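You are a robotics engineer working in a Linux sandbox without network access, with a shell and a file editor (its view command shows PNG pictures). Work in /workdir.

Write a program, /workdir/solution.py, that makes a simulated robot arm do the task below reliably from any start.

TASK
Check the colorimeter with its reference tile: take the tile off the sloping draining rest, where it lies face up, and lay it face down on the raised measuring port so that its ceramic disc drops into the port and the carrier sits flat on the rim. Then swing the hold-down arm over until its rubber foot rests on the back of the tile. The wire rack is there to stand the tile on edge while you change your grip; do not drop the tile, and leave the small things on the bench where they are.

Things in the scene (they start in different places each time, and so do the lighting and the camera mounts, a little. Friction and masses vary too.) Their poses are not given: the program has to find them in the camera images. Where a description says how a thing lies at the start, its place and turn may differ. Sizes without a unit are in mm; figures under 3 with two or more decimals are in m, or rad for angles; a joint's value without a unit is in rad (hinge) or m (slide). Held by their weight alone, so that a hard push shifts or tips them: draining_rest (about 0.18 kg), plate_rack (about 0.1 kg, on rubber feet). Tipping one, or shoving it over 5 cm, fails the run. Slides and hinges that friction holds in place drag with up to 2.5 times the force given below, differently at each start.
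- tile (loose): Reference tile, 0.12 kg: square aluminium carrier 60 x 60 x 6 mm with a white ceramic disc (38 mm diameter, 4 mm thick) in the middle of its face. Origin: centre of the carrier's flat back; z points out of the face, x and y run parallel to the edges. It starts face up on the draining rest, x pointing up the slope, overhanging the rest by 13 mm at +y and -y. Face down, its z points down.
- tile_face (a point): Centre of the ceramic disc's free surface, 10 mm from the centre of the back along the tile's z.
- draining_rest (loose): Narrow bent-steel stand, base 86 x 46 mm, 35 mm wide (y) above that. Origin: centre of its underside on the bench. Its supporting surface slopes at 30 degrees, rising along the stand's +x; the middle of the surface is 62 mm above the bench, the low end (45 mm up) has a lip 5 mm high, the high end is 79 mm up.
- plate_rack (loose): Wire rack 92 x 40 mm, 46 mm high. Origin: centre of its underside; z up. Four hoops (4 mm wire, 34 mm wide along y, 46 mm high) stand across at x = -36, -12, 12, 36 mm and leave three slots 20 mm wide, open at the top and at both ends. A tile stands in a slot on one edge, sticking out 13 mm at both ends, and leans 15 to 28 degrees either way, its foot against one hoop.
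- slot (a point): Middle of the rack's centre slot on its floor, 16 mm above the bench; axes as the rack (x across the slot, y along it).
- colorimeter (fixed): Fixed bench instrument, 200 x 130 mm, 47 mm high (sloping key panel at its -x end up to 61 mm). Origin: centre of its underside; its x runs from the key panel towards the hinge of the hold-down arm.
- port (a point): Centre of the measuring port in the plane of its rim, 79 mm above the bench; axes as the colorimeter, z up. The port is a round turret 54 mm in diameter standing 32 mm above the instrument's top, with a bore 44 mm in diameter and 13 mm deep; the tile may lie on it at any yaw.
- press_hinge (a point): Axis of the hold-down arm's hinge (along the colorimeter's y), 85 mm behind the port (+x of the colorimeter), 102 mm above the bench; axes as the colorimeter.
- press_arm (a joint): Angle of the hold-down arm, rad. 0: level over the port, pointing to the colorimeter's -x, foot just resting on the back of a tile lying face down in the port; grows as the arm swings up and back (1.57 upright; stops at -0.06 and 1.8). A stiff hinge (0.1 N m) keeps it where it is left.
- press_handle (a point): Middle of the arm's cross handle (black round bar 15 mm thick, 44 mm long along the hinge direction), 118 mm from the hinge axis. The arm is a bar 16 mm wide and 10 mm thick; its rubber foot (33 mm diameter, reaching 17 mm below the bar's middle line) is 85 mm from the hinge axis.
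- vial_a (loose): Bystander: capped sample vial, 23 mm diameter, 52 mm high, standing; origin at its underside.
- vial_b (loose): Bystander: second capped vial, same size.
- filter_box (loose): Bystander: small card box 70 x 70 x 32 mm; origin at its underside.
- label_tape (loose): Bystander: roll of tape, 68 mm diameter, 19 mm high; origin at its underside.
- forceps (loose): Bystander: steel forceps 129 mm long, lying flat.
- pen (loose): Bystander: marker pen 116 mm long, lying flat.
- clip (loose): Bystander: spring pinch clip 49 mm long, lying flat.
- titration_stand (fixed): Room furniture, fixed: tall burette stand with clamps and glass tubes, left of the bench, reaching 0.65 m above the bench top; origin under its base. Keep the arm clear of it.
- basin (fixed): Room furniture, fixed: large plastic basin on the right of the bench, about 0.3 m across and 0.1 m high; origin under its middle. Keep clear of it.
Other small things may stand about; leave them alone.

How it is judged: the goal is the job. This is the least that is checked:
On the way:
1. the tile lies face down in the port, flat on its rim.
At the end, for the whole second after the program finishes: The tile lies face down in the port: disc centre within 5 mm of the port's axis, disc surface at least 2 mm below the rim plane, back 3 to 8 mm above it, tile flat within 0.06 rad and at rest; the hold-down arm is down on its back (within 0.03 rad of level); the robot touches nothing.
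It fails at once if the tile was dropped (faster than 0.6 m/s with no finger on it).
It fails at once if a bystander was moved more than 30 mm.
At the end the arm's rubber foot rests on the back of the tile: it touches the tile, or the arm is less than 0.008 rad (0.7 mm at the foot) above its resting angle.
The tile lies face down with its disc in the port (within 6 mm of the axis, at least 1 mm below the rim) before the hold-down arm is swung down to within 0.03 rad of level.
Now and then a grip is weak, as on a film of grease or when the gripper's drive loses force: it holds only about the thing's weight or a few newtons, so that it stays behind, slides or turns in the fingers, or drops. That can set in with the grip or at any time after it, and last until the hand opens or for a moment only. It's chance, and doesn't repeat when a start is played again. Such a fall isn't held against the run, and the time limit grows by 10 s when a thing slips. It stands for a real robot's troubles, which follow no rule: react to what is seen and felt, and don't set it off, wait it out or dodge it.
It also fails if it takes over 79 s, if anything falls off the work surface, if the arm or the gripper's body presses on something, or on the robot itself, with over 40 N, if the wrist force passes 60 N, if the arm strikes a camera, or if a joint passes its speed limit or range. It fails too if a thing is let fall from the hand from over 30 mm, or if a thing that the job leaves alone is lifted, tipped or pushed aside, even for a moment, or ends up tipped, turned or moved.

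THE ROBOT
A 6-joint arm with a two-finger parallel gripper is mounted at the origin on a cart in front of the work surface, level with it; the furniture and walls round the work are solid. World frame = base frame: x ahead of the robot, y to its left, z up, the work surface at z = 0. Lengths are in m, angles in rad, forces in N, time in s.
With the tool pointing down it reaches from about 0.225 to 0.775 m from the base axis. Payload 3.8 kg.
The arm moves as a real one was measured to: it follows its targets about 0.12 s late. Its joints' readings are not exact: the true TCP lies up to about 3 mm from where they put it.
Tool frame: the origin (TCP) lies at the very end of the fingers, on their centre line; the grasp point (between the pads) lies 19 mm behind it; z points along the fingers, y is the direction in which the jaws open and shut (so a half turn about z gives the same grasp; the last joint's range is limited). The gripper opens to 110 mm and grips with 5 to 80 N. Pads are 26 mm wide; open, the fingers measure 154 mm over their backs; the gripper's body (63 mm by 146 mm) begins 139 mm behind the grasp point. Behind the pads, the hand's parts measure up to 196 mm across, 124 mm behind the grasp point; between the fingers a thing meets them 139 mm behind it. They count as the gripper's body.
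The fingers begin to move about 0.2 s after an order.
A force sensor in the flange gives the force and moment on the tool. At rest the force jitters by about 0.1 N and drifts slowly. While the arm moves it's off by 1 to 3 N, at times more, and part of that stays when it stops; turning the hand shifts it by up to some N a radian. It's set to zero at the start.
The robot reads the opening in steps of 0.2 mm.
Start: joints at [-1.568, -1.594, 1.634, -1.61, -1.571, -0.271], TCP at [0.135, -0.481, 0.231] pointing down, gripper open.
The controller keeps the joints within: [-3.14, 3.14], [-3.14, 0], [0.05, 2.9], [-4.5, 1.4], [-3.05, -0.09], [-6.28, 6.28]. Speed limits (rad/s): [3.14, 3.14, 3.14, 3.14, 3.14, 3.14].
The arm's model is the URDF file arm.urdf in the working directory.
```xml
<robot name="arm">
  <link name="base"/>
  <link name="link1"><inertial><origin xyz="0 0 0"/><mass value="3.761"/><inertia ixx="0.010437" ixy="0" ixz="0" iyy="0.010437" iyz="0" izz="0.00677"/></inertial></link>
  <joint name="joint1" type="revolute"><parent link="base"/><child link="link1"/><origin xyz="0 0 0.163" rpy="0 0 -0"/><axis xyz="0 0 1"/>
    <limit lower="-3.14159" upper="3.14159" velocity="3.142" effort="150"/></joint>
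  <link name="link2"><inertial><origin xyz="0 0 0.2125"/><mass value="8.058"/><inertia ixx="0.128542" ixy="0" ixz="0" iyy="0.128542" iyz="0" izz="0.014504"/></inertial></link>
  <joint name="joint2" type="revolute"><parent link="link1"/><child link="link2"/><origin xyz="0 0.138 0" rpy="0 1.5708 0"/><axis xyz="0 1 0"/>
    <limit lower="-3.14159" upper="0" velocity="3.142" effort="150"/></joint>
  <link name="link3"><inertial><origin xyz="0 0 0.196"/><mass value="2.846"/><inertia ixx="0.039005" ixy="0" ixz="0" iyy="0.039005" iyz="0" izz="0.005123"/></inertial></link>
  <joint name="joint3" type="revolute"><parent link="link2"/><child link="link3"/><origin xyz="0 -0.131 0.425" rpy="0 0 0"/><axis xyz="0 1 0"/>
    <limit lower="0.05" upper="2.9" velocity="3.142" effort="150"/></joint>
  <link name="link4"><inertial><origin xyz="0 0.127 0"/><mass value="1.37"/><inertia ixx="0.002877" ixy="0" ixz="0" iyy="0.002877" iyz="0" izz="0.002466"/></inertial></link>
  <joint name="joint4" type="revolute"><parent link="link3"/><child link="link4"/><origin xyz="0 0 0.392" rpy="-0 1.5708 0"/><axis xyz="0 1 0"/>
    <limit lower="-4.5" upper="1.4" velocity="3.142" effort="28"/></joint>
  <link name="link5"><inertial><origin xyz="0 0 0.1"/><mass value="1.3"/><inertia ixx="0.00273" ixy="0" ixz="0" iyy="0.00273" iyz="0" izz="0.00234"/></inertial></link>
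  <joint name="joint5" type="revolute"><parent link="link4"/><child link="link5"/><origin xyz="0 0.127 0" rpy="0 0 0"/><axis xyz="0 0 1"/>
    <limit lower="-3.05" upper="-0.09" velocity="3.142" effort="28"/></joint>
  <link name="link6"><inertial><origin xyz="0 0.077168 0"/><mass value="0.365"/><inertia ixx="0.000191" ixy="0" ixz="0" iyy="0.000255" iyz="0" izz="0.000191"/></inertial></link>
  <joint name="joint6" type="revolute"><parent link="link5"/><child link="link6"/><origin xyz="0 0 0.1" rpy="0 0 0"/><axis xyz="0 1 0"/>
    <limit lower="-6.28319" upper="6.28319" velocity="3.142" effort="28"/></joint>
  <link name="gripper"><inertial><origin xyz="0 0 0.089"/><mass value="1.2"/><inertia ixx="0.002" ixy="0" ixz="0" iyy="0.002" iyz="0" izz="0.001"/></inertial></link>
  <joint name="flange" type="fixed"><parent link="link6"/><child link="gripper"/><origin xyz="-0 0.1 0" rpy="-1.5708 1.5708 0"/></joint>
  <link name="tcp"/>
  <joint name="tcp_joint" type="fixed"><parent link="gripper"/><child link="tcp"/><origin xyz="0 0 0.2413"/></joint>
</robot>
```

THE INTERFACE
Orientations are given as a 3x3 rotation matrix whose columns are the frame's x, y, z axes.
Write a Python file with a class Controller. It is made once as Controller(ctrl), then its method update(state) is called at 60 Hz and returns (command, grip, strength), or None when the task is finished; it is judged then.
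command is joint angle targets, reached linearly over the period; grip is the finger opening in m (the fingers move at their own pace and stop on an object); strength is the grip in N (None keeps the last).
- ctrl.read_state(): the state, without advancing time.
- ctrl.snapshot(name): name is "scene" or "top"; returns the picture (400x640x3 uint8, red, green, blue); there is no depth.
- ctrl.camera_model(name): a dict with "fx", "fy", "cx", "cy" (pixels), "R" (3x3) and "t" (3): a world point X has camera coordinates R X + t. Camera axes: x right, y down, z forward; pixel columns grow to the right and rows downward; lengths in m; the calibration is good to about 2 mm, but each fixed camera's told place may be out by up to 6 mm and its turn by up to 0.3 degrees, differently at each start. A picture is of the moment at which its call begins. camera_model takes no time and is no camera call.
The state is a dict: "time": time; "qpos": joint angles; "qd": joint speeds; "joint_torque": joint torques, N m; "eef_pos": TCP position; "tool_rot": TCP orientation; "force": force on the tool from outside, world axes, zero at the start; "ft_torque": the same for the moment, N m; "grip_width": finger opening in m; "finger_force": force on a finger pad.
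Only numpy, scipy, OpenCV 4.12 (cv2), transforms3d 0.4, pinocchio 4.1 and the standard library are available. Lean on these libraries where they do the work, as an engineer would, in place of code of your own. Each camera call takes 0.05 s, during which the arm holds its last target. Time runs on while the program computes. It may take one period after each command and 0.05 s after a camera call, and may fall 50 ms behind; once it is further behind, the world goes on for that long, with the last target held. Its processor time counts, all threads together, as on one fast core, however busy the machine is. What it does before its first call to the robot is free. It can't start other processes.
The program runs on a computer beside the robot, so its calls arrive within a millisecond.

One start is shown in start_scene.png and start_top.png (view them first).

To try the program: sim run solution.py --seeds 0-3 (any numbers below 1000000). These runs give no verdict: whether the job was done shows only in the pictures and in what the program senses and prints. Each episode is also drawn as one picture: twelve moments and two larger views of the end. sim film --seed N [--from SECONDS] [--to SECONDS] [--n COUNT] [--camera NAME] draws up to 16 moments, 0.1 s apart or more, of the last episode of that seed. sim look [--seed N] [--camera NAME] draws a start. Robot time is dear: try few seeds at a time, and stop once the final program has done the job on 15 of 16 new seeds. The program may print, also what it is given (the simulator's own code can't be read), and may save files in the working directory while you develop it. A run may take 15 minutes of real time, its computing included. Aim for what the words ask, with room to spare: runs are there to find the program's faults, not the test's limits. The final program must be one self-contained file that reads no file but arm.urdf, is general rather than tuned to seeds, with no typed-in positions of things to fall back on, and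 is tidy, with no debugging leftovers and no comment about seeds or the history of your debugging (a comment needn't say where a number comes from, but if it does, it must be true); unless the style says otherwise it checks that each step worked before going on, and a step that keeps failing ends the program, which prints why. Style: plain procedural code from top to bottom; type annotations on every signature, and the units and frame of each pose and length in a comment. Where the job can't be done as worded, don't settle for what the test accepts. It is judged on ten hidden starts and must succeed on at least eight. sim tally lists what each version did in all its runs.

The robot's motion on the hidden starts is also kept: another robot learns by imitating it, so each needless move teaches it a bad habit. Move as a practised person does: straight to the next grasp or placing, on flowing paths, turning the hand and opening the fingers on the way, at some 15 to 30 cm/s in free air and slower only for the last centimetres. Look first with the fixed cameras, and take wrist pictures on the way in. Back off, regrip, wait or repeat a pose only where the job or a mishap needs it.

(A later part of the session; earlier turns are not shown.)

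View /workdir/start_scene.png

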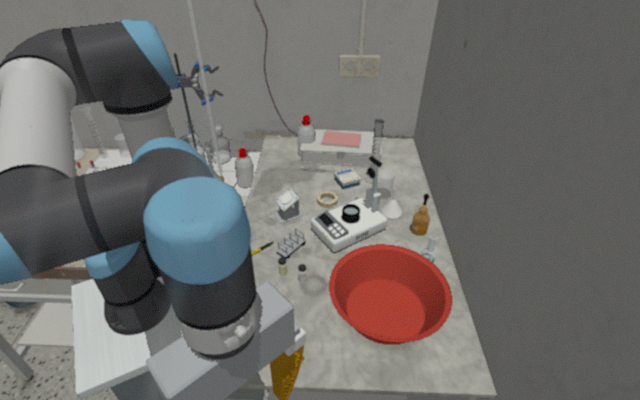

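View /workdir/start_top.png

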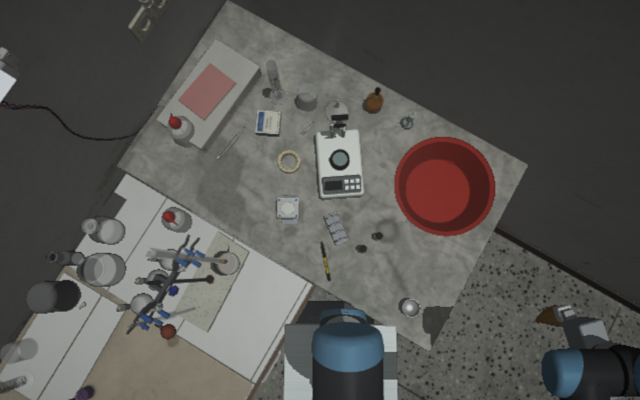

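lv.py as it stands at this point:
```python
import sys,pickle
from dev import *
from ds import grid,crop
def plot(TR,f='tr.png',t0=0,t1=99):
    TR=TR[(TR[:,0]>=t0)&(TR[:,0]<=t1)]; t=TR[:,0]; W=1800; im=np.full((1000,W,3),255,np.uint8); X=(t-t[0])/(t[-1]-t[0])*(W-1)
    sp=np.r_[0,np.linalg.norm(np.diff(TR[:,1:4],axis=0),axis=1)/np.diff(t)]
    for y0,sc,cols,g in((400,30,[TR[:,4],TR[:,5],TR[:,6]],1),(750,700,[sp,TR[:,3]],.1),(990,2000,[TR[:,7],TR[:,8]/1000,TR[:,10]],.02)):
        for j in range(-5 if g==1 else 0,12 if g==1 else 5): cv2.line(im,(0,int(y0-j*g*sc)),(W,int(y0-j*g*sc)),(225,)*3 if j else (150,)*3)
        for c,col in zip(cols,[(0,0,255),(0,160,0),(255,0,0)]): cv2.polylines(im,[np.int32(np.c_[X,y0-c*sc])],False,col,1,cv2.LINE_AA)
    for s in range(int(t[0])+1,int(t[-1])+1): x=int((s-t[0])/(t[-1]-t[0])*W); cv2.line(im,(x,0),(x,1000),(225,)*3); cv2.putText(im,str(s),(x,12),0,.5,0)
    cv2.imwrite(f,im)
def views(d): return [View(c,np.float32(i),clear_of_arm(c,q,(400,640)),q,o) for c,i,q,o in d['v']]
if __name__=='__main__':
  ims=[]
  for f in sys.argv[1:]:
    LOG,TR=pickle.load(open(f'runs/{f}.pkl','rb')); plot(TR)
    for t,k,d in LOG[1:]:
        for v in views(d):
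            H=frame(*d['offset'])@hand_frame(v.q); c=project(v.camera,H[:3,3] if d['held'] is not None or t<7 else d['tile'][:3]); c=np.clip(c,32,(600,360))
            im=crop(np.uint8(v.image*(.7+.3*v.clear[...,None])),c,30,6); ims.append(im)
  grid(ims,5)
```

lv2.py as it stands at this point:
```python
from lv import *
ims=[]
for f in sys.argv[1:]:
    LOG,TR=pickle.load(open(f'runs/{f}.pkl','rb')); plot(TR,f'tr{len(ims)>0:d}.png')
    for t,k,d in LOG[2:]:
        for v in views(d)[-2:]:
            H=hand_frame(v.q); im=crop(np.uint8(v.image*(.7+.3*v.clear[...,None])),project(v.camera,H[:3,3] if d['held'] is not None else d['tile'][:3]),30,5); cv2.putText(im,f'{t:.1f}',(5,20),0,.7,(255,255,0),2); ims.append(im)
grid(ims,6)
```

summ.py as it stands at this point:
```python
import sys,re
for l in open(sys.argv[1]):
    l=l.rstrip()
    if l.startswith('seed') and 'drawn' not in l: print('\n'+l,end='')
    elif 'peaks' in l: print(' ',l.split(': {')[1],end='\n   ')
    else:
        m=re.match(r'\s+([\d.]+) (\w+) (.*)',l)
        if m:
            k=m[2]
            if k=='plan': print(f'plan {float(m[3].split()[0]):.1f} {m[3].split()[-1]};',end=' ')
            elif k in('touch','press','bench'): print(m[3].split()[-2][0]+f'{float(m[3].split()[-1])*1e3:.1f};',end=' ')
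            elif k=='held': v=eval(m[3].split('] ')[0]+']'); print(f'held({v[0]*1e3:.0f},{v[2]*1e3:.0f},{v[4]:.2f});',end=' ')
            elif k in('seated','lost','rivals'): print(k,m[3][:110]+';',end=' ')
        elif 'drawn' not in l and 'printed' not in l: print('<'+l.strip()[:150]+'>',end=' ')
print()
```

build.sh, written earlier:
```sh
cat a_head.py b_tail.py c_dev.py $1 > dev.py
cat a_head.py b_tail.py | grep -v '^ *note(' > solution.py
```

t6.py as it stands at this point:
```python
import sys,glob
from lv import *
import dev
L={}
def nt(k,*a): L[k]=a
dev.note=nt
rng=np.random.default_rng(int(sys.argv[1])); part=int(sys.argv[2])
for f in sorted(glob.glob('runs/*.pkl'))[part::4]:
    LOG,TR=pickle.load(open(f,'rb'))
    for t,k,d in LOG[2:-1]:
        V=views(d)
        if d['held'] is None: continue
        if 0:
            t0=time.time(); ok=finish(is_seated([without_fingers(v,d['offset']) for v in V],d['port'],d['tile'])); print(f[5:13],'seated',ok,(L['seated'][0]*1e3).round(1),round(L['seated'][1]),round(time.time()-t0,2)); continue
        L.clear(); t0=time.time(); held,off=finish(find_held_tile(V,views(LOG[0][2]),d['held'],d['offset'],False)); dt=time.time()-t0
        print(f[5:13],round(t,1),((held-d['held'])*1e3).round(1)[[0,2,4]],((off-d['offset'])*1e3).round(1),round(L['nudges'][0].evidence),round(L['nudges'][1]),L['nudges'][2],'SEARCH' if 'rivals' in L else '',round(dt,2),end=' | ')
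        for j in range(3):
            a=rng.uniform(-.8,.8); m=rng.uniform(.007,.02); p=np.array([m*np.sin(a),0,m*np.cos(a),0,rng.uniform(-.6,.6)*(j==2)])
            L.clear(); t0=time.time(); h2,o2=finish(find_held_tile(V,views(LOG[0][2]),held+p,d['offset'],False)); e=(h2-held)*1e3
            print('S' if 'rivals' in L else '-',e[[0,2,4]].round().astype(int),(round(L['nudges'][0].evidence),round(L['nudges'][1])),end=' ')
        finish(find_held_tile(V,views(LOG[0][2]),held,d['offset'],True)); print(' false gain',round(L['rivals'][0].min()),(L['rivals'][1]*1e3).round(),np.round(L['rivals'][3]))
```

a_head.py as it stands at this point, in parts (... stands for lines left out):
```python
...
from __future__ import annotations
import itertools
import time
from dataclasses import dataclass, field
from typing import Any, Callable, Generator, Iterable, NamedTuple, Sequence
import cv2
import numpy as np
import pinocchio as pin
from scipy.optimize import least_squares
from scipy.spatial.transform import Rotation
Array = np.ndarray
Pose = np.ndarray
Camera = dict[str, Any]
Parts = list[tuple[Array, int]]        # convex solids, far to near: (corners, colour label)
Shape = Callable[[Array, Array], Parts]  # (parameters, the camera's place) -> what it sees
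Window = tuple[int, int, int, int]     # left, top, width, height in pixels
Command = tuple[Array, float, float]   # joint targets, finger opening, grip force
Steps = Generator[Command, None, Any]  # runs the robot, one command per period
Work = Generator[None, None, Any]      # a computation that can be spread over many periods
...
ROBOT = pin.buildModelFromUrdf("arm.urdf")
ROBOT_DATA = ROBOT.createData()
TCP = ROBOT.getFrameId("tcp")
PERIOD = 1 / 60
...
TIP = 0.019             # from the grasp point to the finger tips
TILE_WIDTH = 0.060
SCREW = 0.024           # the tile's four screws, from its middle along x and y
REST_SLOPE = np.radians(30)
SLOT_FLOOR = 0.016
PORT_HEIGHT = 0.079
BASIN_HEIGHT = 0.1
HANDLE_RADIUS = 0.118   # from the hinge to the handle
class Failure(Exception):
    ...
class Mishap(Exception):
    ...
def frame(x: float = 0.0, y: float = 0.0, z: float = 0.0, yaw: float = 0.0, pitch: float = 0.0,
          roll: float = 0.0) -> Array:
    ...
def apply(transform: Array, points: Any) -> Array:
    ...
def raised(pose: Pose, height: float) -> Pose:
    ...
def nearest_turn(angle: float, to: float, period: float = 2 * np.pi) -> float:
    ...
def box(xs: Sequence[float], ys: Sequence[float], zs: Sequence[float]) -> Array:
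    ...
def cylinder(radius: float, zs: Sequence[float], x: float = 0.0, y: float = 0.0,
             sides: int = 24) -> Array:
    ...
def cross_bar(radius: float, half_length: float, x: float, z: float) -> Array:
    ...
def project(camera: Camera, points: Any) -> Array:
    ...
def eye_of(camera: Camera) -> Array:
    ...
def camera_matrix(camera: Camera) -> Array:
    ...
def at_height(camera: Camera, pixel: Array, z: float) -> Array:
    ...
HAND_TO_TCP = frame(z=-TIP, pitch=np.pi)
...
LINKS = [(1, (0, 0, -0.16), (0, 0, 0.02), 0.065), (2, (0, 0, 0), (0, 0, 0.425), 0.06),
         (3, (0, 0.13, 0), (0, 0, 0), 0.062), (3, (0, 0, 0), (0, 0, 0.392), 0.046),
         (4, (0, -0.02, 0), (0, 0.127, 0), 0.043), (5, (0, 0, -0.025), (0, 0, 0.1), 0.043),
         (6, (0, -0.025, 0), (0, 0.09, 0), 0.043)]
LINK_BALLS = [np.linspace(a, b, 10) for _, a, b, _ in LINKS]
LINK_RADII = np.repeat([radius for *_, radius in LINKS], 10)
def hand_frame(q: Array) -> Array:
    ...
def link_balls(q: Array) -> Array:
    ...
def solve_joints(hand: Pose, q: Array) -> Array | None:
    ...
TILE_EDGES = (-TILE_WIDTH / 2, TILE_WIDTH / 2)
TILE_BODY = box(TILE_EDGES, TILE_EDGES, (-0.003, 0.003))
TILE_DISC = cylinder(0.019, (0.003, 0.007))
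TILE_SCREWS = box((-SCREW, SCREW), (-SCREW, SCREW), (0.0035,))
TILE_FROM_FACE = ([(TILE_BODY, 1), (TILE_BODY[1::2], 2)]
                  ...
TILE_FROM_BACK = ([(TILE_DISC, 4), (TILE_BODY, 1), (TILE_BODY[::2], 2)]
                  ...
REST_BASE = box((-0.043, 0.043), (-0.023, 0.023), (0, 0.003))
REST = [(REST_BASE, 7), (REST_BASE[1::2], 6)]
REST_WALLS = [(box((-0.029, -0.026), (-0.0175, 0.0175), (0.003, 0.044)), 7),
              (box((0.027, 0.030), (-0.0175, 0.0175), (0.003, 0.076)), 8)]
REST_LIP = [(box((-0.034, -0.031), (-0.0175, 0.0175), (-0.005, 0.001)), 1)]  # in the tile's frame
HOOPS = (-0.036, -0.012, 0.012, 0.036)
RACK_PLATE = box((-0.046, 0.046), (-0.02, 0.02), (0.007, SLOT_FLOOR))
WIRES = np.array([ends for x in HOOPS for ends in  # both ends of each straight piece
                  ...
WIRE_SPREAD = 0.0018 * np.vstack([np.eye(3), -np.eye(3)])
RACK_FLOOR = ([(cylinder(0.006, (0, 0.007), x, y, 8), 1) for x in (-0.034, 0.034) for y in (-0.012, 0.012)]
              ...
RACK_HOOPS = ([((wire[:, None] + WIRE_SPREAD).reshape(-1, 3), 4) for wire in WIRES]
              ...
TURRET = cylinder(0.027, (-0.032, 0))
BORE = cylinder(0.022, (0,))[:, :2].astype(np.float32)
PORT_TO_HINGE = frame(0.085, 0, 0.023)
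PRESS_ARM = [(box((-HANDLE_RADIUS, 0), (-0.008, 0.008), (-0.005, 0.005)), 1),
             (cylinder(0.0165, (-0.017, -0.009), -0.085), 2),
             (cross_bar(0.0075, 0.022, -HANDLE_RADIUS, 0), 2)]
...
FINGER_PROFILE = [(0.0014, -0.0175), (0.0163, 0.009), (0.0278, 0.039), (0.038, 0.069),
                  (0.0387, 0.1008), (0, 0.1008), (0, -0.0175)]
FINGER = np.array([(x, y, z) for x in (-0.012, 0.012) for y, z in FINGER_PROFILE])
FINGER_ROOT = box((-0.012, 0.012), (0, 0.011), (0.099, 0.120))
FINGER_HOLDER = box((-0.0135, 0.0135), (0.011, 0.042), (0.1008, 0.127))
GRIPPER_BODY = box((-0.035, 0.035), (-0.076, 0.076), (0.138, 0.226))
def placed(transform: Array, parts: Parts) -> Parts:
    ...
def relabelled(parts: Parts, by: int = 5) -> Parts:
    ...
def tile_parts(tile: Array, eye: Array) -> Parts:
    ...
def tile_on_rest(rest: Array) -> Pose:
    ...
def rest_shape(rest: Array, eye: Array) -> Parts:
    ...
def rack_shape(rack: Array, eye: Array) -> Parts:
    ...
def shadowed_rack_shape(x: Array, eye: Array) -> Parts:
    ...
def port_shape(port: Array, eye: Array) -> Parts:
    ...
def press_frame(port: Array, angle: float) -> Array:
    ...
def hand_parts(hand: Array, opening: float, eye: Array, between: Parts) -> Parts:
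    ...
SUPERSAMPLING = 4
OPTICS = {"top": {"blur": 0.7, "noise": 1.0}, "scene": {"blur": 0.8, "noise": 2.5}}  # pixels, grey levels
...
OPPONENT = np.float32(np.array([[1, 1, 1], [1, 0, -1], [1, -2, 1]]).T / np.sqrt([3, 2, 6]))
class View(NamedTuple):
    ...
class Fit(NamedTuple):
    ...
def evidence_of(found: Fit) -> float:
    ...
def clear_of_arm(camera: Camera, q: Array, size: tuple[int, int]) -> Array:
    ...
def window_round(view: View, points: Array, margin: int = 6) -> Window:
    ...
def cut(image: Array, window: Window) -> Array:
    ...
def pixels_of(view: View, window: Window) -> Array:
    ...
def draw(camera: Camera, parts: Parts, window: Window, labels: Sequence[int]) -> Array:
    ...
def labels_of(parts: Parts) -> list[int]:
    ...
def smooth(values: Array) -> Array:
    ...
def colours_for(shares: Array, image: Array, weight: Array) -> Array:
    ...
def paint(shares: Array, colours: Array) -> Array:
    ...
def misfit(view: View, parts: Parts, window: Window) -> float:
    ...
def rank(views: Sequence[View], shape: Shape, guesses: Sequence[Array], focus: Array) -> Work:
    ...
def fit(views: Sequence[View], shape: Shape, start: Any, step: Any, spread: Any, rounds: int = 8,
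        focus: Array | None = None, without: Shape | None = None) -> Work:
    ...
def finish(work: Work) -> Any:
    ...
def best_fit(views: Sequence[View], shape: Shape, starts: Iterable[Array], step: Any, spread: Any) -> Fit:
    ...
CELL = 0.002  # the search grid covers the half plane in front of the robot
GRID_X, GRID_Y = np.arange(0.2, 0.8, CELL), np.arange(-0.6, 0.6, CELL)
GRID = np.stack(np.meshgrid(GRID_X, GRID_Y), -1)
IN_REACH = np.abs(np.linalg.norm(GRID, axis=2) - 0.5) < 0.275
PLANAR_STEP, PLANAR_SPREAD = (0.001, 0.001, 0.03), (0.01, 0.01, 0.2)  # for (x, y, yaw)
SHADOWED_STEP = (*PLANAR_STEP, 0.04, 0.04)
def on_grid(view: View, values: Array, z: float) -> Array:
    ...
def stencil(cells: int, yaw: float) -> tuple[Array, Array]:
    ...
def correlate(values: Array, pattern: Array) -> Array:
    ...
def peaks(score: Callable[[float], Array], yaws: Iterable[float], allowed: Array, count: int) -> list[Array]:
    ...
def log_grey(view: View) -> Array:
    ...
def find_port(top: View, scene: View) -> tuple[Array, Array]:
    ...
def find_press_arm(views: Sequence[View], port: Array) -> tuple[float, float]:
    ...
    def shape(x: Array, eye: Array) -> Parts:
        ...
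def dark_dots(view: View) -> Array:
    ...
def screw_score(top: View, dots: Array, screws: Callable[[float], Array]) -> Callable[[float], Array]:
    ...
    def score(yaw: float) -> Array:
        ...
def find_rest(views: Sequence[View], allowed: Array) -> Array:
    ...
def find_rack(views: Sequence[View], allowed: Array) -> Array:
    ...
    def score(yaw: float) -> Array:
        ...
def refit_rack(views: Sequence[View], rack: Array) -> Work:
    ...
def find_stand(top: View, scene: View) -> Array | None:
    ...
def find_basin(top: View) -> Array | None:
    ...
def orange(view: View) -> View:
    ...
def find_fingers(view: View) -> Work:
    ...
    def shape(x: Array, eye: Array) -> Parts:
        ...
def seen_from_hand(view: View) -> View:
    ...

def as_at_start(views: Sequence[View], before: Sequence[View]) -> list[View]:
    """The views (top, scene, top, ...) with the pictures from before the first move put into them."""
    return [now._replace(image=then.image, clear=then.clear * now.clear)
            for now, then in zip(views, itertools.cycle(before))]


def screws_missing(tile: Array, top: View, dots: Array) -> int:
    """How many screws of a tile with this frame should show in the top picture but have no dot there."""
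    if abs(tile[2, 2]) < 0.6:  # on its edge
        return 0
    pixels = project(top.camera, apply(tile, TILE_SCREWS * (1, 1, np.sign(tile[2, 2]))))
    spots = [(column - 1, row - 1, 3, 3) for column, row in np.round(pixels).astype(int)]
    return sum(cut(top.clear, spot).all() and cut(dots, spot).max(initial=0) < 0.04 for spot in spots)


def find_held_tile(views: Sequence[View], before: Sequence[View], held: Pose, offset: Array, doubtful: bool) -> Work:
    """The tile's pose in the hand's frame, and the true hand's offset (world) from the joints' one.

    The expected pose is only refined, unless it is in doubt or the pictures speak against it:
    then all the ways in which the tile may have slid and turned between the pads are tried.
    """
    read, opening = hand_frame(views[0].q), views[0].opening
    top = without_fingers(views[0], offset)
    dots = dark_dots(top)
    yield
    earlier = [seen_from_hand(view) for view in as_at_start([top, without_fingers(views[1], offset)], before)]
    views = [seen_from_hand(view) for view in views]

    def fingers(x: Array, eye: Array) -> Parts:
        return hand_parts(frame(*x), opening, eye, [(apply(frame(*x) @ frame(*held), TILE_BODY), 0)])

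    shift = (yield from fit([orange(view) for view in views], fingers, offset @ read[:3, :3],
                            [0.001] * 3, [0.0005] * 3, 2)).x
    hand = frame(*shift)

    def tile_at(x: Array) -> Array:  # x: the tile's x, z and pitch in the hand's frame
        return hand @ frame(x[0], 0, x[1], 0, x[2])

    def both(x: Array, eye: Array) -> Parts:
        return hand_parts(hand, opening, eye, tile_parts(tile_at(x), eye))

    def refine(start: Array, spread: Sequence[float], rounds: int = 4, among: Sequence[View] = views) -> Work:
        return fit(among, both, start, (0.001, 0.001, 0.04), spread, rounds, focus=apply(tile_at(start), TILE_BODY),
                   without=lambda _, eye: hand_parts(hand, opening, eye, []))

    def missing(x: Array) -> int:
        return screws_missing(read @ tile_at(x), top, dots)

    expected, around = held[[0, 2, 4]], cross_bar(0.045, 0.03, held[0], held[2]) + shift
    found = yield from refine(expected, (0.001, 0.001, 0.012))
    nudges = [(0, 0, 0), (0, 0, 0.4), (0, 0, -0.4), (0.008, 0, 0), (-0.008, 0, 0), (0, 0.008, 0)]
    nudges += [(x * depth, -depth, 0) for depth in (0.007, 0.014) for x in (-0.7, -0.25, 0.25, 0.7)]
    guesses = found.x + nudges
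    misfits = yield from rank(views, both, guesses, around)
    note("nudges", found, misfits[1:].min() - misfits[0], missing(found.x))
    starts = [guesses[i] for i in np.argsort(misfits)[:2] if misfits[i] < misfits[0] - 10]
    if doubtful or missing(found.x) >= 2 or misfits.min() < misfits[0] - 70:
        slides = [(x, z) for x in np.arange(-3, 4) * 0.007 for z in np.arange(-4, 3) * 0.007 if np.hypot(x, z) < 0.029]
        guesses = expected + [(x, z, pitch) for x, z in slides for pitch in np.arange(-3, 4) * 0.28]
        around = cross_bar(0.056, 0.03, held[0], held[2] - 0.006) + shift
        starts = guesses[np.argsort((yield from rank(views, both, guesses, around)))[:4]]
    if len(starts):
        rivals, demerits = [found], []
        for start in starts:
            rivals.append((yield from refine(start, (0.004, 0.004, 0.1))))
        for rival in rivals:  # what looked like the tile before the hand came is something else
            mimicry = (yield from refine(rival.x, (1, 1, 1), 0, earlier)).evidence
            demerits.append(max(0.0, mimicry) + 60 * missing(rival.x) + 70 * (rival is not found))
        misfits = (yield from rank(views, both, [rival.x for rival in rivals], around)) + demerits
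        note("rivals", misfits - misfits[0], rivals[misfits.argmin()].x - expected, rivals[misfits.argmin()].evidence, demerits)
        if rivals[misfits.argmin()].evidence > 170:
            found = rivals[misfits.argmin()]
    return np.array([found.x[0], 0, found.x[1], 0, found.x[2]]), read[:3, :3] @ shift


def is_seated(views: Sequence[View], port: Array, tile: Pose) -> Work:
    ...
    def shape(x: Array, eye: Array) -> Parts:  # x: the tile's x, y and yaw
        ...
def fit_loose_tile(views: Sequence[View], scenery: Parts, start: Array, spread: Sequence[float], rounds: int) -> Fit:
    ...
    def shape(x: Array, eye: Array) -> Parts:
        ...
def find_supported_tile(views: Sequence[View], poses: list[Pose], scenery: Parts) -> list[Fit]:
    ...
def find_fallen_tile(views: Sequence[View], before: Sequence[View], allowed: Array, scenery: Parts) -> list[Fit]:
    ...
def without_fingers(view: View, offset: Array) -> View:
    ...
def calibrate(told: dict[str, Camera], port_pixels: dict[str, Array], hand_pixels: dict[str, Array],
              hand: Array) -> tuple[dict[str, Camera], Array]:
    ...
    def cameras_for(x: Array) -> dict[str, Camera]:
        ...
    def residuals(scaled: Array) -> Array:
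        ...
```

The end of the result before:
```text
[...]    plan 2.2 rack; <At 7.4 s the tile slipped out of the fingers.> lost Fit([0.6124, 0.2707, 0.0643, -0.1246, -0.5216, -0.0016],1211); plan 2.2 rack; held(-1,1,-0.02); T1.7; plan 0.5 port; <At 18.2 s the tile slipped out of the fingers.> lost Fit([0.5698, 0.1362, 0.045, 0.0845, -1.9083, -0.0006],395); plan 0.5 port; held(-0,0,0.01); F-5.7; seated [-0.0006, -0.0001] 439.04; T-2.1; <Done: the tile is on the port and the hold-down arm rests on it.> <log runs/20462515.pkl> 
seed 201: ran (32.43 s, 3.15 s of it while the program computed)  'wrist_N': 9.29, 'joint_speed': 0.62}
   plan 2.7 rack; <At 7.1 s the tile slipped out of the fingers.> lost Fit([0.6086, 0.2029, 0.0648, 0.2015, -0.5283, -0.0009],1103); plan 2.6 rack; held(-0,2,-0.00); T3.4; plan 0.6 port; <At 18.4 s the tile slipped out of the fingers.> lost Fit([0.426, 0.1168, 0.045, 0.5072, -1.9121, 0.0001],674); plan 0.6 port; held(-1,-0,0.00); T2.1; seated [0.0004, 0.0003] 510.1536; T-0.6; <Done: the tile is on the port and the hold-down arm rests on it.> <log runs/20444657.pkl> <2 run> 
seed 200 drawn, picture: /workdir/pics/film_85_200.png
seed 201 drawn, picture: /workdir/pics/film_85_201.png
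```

```bash
cd /workdir && export OMP_NUM_THREADS=1 && cp old/*.pkl runs/ && cat > t14.py <<'E'
from lv import *
import dev,glob
from multiprocessing import Pool
L={}
def nt(k,*a): L[k]=a
dev.note=nt
def one(f):
    rng=np.random.default_rng(int(f[5:13])); LOG,TR=pickle.load(open(f,'rb')); out=[]
    for t,k,d in LOG[2:-1]:
        if d['held'] is None: continue
        V=views(d); B=views(LOG[0][2]); L.clear(); held,off=finish(find_held_tile(V,B,d['held'],d['offset'],False)); port=d['held'][4]<-1.8
        def err(h): return np.abs(((frame(*hand_now0)@frame(*h))-(frame(*hand_now0)@frame(*held)))[:3,3]).max()*1e3+30*abs(h[4]-held[4])
        hand_now0=(0,0,0,0,0); E=[]
        for j in range(4):
            a=rng.uniform(-.8,.8); m=rng.uniform(.007,.02); p=np.array([m*np.sin(a),0,m*np.cos(a),0,rng.uniform(-.6,.6)*(j==2)])*(j<3)
            E.append(err(finish(find_held_tile(V,B,held+p,d['offset'],j==3))[0]))
        out.append((f[5:13],round(t,1),port,*E))
    return out
if __name__=='__main__':
    R=[o for r in Pool(4).map(one,sorted(glob.glob('runs/*.pkl'))) for o in r]
    for port in(0,1):
        E=np.array([r[3:] for r in R if r[2]==port]); print(port,len(E),'ok<5',(E<5).mean(0).round(2),'bad>10',(E>10).mean(0).round(2))
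    for r in R:
        if r[2] and max(r[3:])>8: print(r[:2],np.round(r[3:]))
E
sh build.sh; time python t14.py; cat > ed5.py <<'E'
a=open('a_head.py').read()
def rep(s,o,n):
    assert s.count(o)==1,(s.count(o),o); return s.replace(o,n)
i=a.index("def screws_missing"); j=a.index("def find_held_tile")
a=a[:i]+'''def screw_dots(tile: Array, top: View, dots: Array) -> Array:
    """The strength of the dot at each screw that a tile with this frame should show in the top picture."""
    if abs(tile[2, 2]) < 0.6:  # on its edge
        return np.zeros(0)
    pixels = project(top.camera, apply(tile, TILE_SCREWS * (1, 1, np.sign(tile[2, 2]))))
    spots = [(column - 1, row - 1, 3, 3) for column, row in np.round(pixels).astype(int)]
    return np.array([cut(dots, spot).max(initial=0) for spot in spots if cut(top.clear, spot).all()])


def screws_missing(tile: Array, top: View, dots: Array) -> int:
    return int((screw_dots(tile, top, dots) < 0.04).sum())


'''+a[j:]
a=rep(a,"demerits.append(max(0.0, mimicry) + 60 * missing(rival.x) + 70 * (rival is not found))","screws = np.interp(screw_dots(read @ tile_at(rival.x), top, dots), (0.02, 0.12), (-60, 60)).sum()\n            demerits.append(max(0.0, mimicry) - screws + 70 * (rival is not found))")
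open('a_head.py','w').write(a)
E
python ed5.py; sh build.sh; python t14.py; python lv2.py 20462515
```

View /workdir/tr0.png

```text
0 25 ok<5 [0.64 0.64 0.44 1.  ] bad>10 [0.2  0.16 0.44 0.  ]
1 29 ok<5 [0.66 0.72 0.62 0.97] bad>10 [0.21 0.1  0.21 0.03]
('17254262', 16.4) [ 1.  3. 11.  2.]
('17300201', 14.0) [20.  2.  2.  2.]
('18665897', 13.1) [ 2. 10. 21.  0.]
('18717647', 15.9) [23. 24. 24.  0.]
('18766200', 12.8) [12.  4. 14.  1.]
('18835421', 27.7) [ 4.  4. 30.  1.]
('18835421', 37.0) [39.  9.  3.  1.]
('18835421', 55.5) [38.  1.  1.  0.]
('20253685', 15.4) [ 7. 18. 17. 23.]
('20444657', 24.6) [20.  1.  1.  1.]
0 25 ok<5 [0.64 0.64 0.44 1.  ] bad>10 [0.2  0.16 0.44 0.  ]
1 29 ok<5 [0.66 0.62 0.59 0.9 ] bad>10 [0.24 0.21 0.21 0.07]
('17254262', 16.4) [ 1. 12. 11. 12.]
('17300201', 14.0) [20.  2.  2.  2.]
('17304132', 14.4) [14. 12. 10.  0.]
('18665897', 13.1) [27. 10. 21.  0.]
('18717647', 15.9) [ 4. 24. 24.  0.]
('18766200', 12.8) [12.  4. 14.  1.]
('18835421', 27.7) [ 4.  4. 30.  1.]
('18835421', 37.0) [39.  9.  3.  1.]
('18835421', 55.5) [38.  1.  1.  0.]
('20253685', 15.4) [ 7. 18. 17. 23.]
('20305171', 16.0) [ 2. 11.  3.  1.]
('20444657', 24.6) [20.  1.  1.  1.]

real	2m7.921s
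user	7m53.206s
sys	0m1.216s
```

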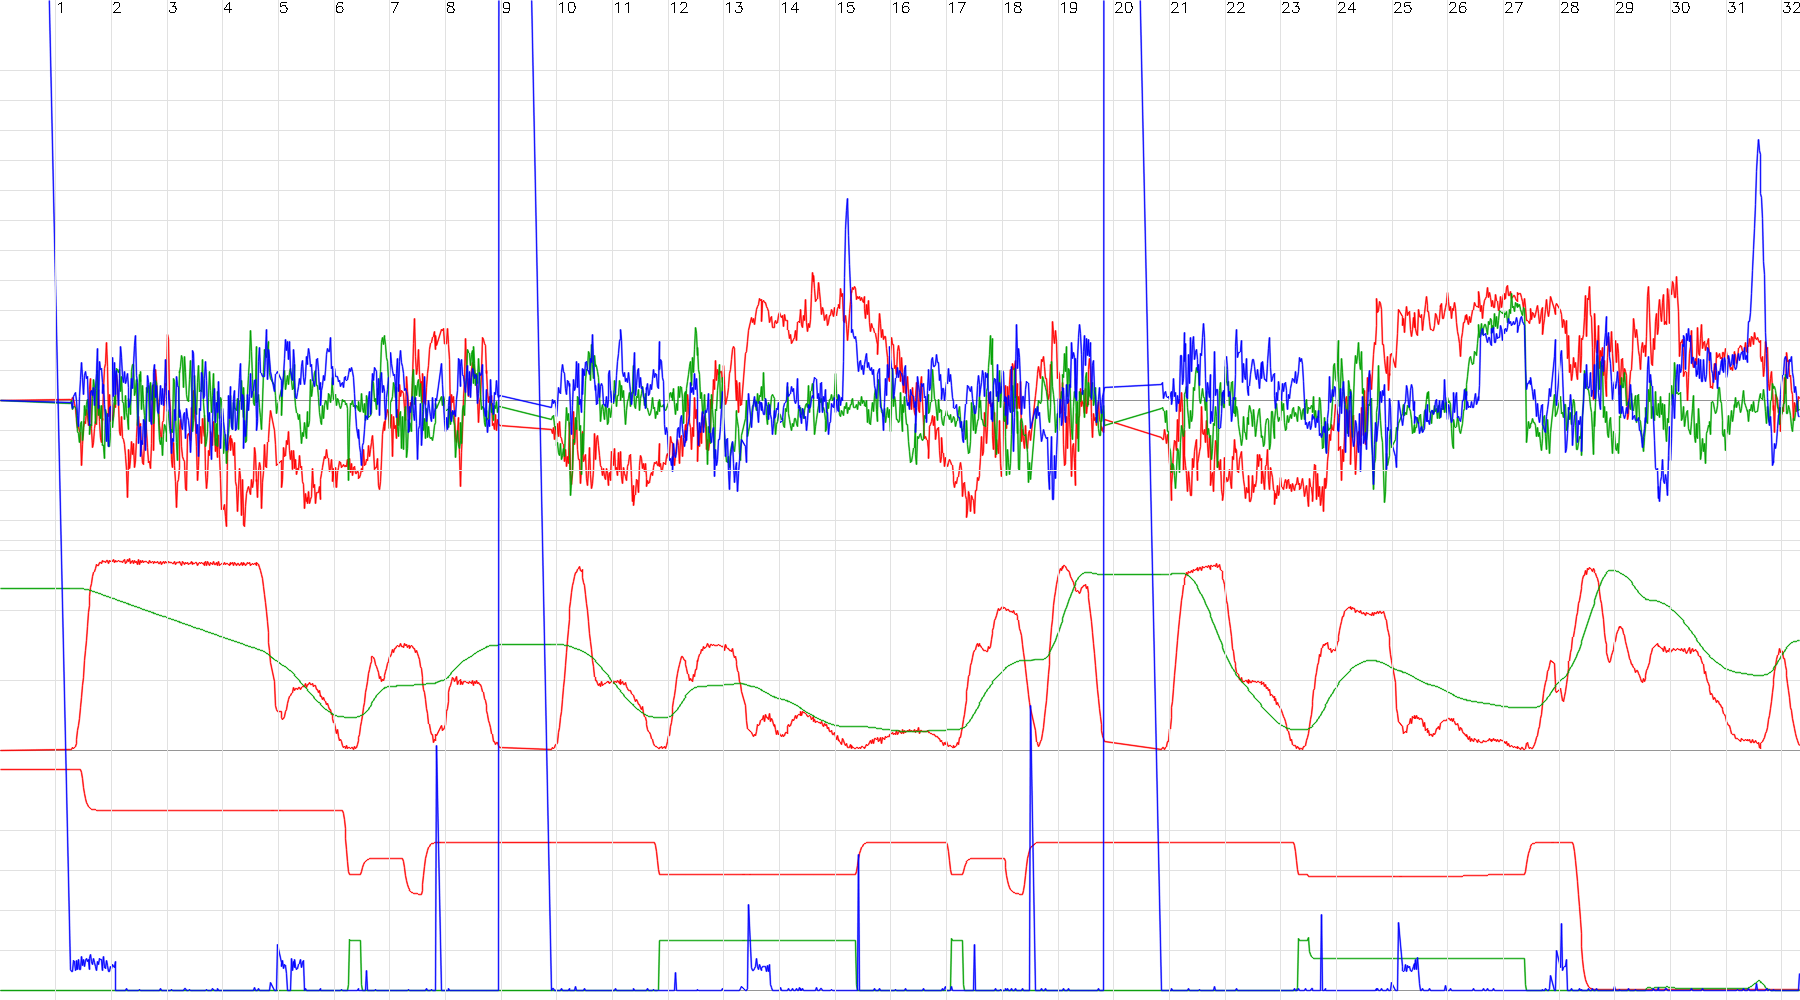

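```bash
cd /workdir && cat > ed6.py <<'E'
a=open('a_head.py').read()
def rep(s,o,n):
    assert s.count(o)==1,(s.count(o),o); return s.replace(o,n)
i=a.index("def screw_dots"); j=a.index("def find_held_tile")
a=a[:i]+'''def screws_missing(tile: Array, top: View, dots: Array) -> int:
    """How many screws of a tile with this frame should show in the top picture but have no dot there."""
    if abs(tile[2, 2]) < 0.6:  # on its edge
        return 0
    pixels = project(top.camera, apply(tile, TILE_SCREWS * (1, 1, np.sign(tile[2, 2]))))
    spots = [(column - 1, row - 1, 3, 3) for column, row in np.round(pixels).astype(int)]
    return sum(cut(top.clear, spot).all() and cut(dots, spot).max(initial=0) < 0.04 for spot in spots)


'''+a[j:]
a=rep(a,"screws = np.interp(screw_dots(read @ tile_at(rival.x), top, dots), (0.02, 0.12), (-60, 60)).sum()\n            demerits.append(max(0.0, mimicry) - screws + 70 * (rival is not found))","demerits.append(max(0.0, mimicry) + 60 * missing(rival.x) + 70 * (rival is not found))")
open('a_head.py','w').write(a)
E
python ed6.py; sh build.sh sabB.py; sim run dev.py --seeds 202,203 > r.txt 2>&1; python summ.py r.txt; grep -e drawn -e DUMP r.txt
```

```text

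seed 202: ran (59.01 s, 9.36 s of it while the program computed)  'wrist_N': 8.19, 'joint_speed': 0.62}
   plan 2.8 rack; <At 10.5 s test.> lost Fit([0.4953, 0.1621, 0.0034, 1.408, 0.0174, 0.0218],1622); plan 7.2 rest; T-3.9; held(0,-0,-0.00); <At 19.2 s the tile slipped out of the fingers.> lost Fit([0.5644, 0.2787, 0.0757, 0.1503, -0.0239, 0.0479],737); plan 7.2 rack; <At 26.0 s the fingers did not close on the tile's edges.> lost Fit([0.5562, 0.2797, 0.0641, 0.0638, -0.5381, -0.0081],1646); plan 4.7 rack; held(-2,-0,0.00); T1.0; plan 0.6 port; <At 42.2 s test.> lost Fit([0.5016, 0.1637, 0.0056, 1.3826, -0.0358, 3.1563],1632); plan 0.4 port; T-5.3; held(-1,-0,-0.00); T-1.7; seated [-0.0008, 0.0006] 567.7939; T-2.1; <Done: the tile is on the port and the hold-down arm rests on it.> <log runs/20845415.pkl> 
seed 203: ran (49.68 s, 5.56 s of it while the program computed)  'wrist_N': 10.52, 'joint_speed': 0.63}
   plan 2.8 rack; <At 10.9 s test.> lost Fit([0.5195, 0.1655, 0.0048, 0.1143, 0.0012, -0.0519],1374); plan 8.6 rest; T-2.0; held(0,-0,0.00); T1.4; plan 4.5 rack; held(-2,1,-0.02); T1.3; plan 1.6 port; <At 31.6 s test.> lost Fit([0.5228, 0.1653, 0.0068, 0.1128, -0.0124, 3.1377],1026); plan 1.3 port; T-1.8; held(-1,1,0.00); T0.7; seated [0.0009, 0.0005] 285.8994; T0.2; <Done: the tile is on the port and the hold-down arm rests on it.> <log runs/20839070.pkl> <2 run> 
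    9.28 DUMPED [0.496, 0.164, 0.0206, -0.187, -0.3498]
    41.02 DUMPED [0.4961, 0.164, 0.0199, -0.187, -3.1418]
    9.67 DUMPED [0.5199, 0.166, 0.0218, 0.1126, -0.3498]
    30.41 DUMPED [0.5201, 0.1661, 0.0218, 0.1127, -3.142]
seed 202 drawn, picture: /workdir/pics/film_87_202.png
seed 203 drawn, picture: /workdir/pics/film_87_203.png
```

```bash
cd /workdir && sim film --seed 202 --from 16.5 --to 27 --n 12; OMP_NUM_THREADS=1 python -c "
from lv import *
LOG,TR=pickle.load(open('runs/20845415.pkl','rb')); plot(TR,'tr0.png',13,28)"; sed -n '/^seed 202: /,/log runs/p' r.txt | cut -c1-200 | sed -n 8,32p
```

View /workdir/tr0.png

```text
picture: /workdir/pics/part_3_202.png
    5.46 rack again [-0.0, -0.0, -0.0005] 1700.822
    6.39 closed 0.0576 25.0313
    9.28 DUMPED [0.496, 0.164, 0.0206, -0.187, -0.3498]
    At 10.5 s test.
    11.62 supported (Fit([0.3836, 0.106, 0.0416, 3.772, -1.126, -0.0006],-223) Fit([0.5644, 0.2971, 0.0648, 0.1051, -0.4852, -0.0023],-67) Fit([0.5644, 0.2971, 0.0648, 0.1051, -0.4852, -0.0023],-67))
    11.62 faces Fit([0.4953, 0.1621, 0.0034, 1.408, 0.0174, 0.0218],1622) Fit([0.4957, 0.1624, 0.0038, 1.4078, 0.0324, 3.1547],1168)
    11.62 faces Fit([0.4952, 0.1618, 0.0069, 2.9684, 0.1133, 0.0729],1409) Fit([0.4956, 0.1623, 0.0049, 2.9742, -0.0161, 3.2043],1167)
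    11.62 faces Fit([0.5026, 0.1619, 0.0204, 0.6261, -0.7292, 0.068],66) Fit([0.5016, 0.1621, 0.018, 0.6125, -0.7443, 3.1894],7)
    11.62 lost Fit([0.4953, 0.1621, 0.0034, 1.408, 0.0174, 0.0218],1622)
    11.62 rack again [0.0005, 0.0007, 0.0035] 860.7812
    11.62 plan 7.2067 [0.4953, 0.1621, 0.025, -0.1628, 0.5585] [0.5672, 0.2989, 0.0656, 0.1164, -0.5236] rest
    16.06 bench touch True -0.0039
    16.38 closed 0.0565 20.0077
    18.21 nudges Fit([0.0099, -0.0159, -0.5394],52) 43.0977 0
    18.23 held [0.0002, 0.0, -0.0003, 0.0, -0.0029] [-0.0, -0.0008, -0.0002]
    At 19.2 s the tile slipped out of the fingers.
    21.01 supported (Fit([0.3923, 0.1119, 0.0454, 3.7745, -1.9133, 0.0003],-44) Fit([0.4122, 0.1261, 0.0415, 0.6217, -1.1004, -0.0004],-4) Fit([0.4033, 0.1192, 0.0418, 3.7766, -1.1127, 0.0002],-29))
    21.01 faces Fit([0.5644, 0.2787, 0.0757, 0.1503, -0.0239, 0.0479],766) Fit([0.5653, 0.2794, 0.0725, 0.1532, -0.0098, 3.1881],594)
    21.01 faces Fit([0.5552, 0.279, 0.098, 3.0429, 3.572, -0.0546],112) Fit([0.5561, 0.2785, 0.0966, 3.075, 3.5638, 3.091],84)
    21.01 faces Fit([0.574, 0.2814, 0.0366, 1.6035, 0.4379, -0.2655],369) Fit([0.5744, 0.2814, 0.0362, 1.5445, 0.5218, 2.766],282)
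    21.01 lost Fit([0.5644, 0.2787, 0.0757, 0.1503, -0.0239, 0.0479],737)
    21.01 rack again [-0.0008, -0.0018, -0.0104] 225.6309
    21.01 plan 7.216 [0.5644, 0.2787, 0.0757, -1.4205, 0.9076] [0.4109, 0.124, 0.046, -2.5092, -1.7628] rack
    26.02 closed 0.0495 2.1065
    At 26.0 s the fingers did not close on the tile's edges.
```

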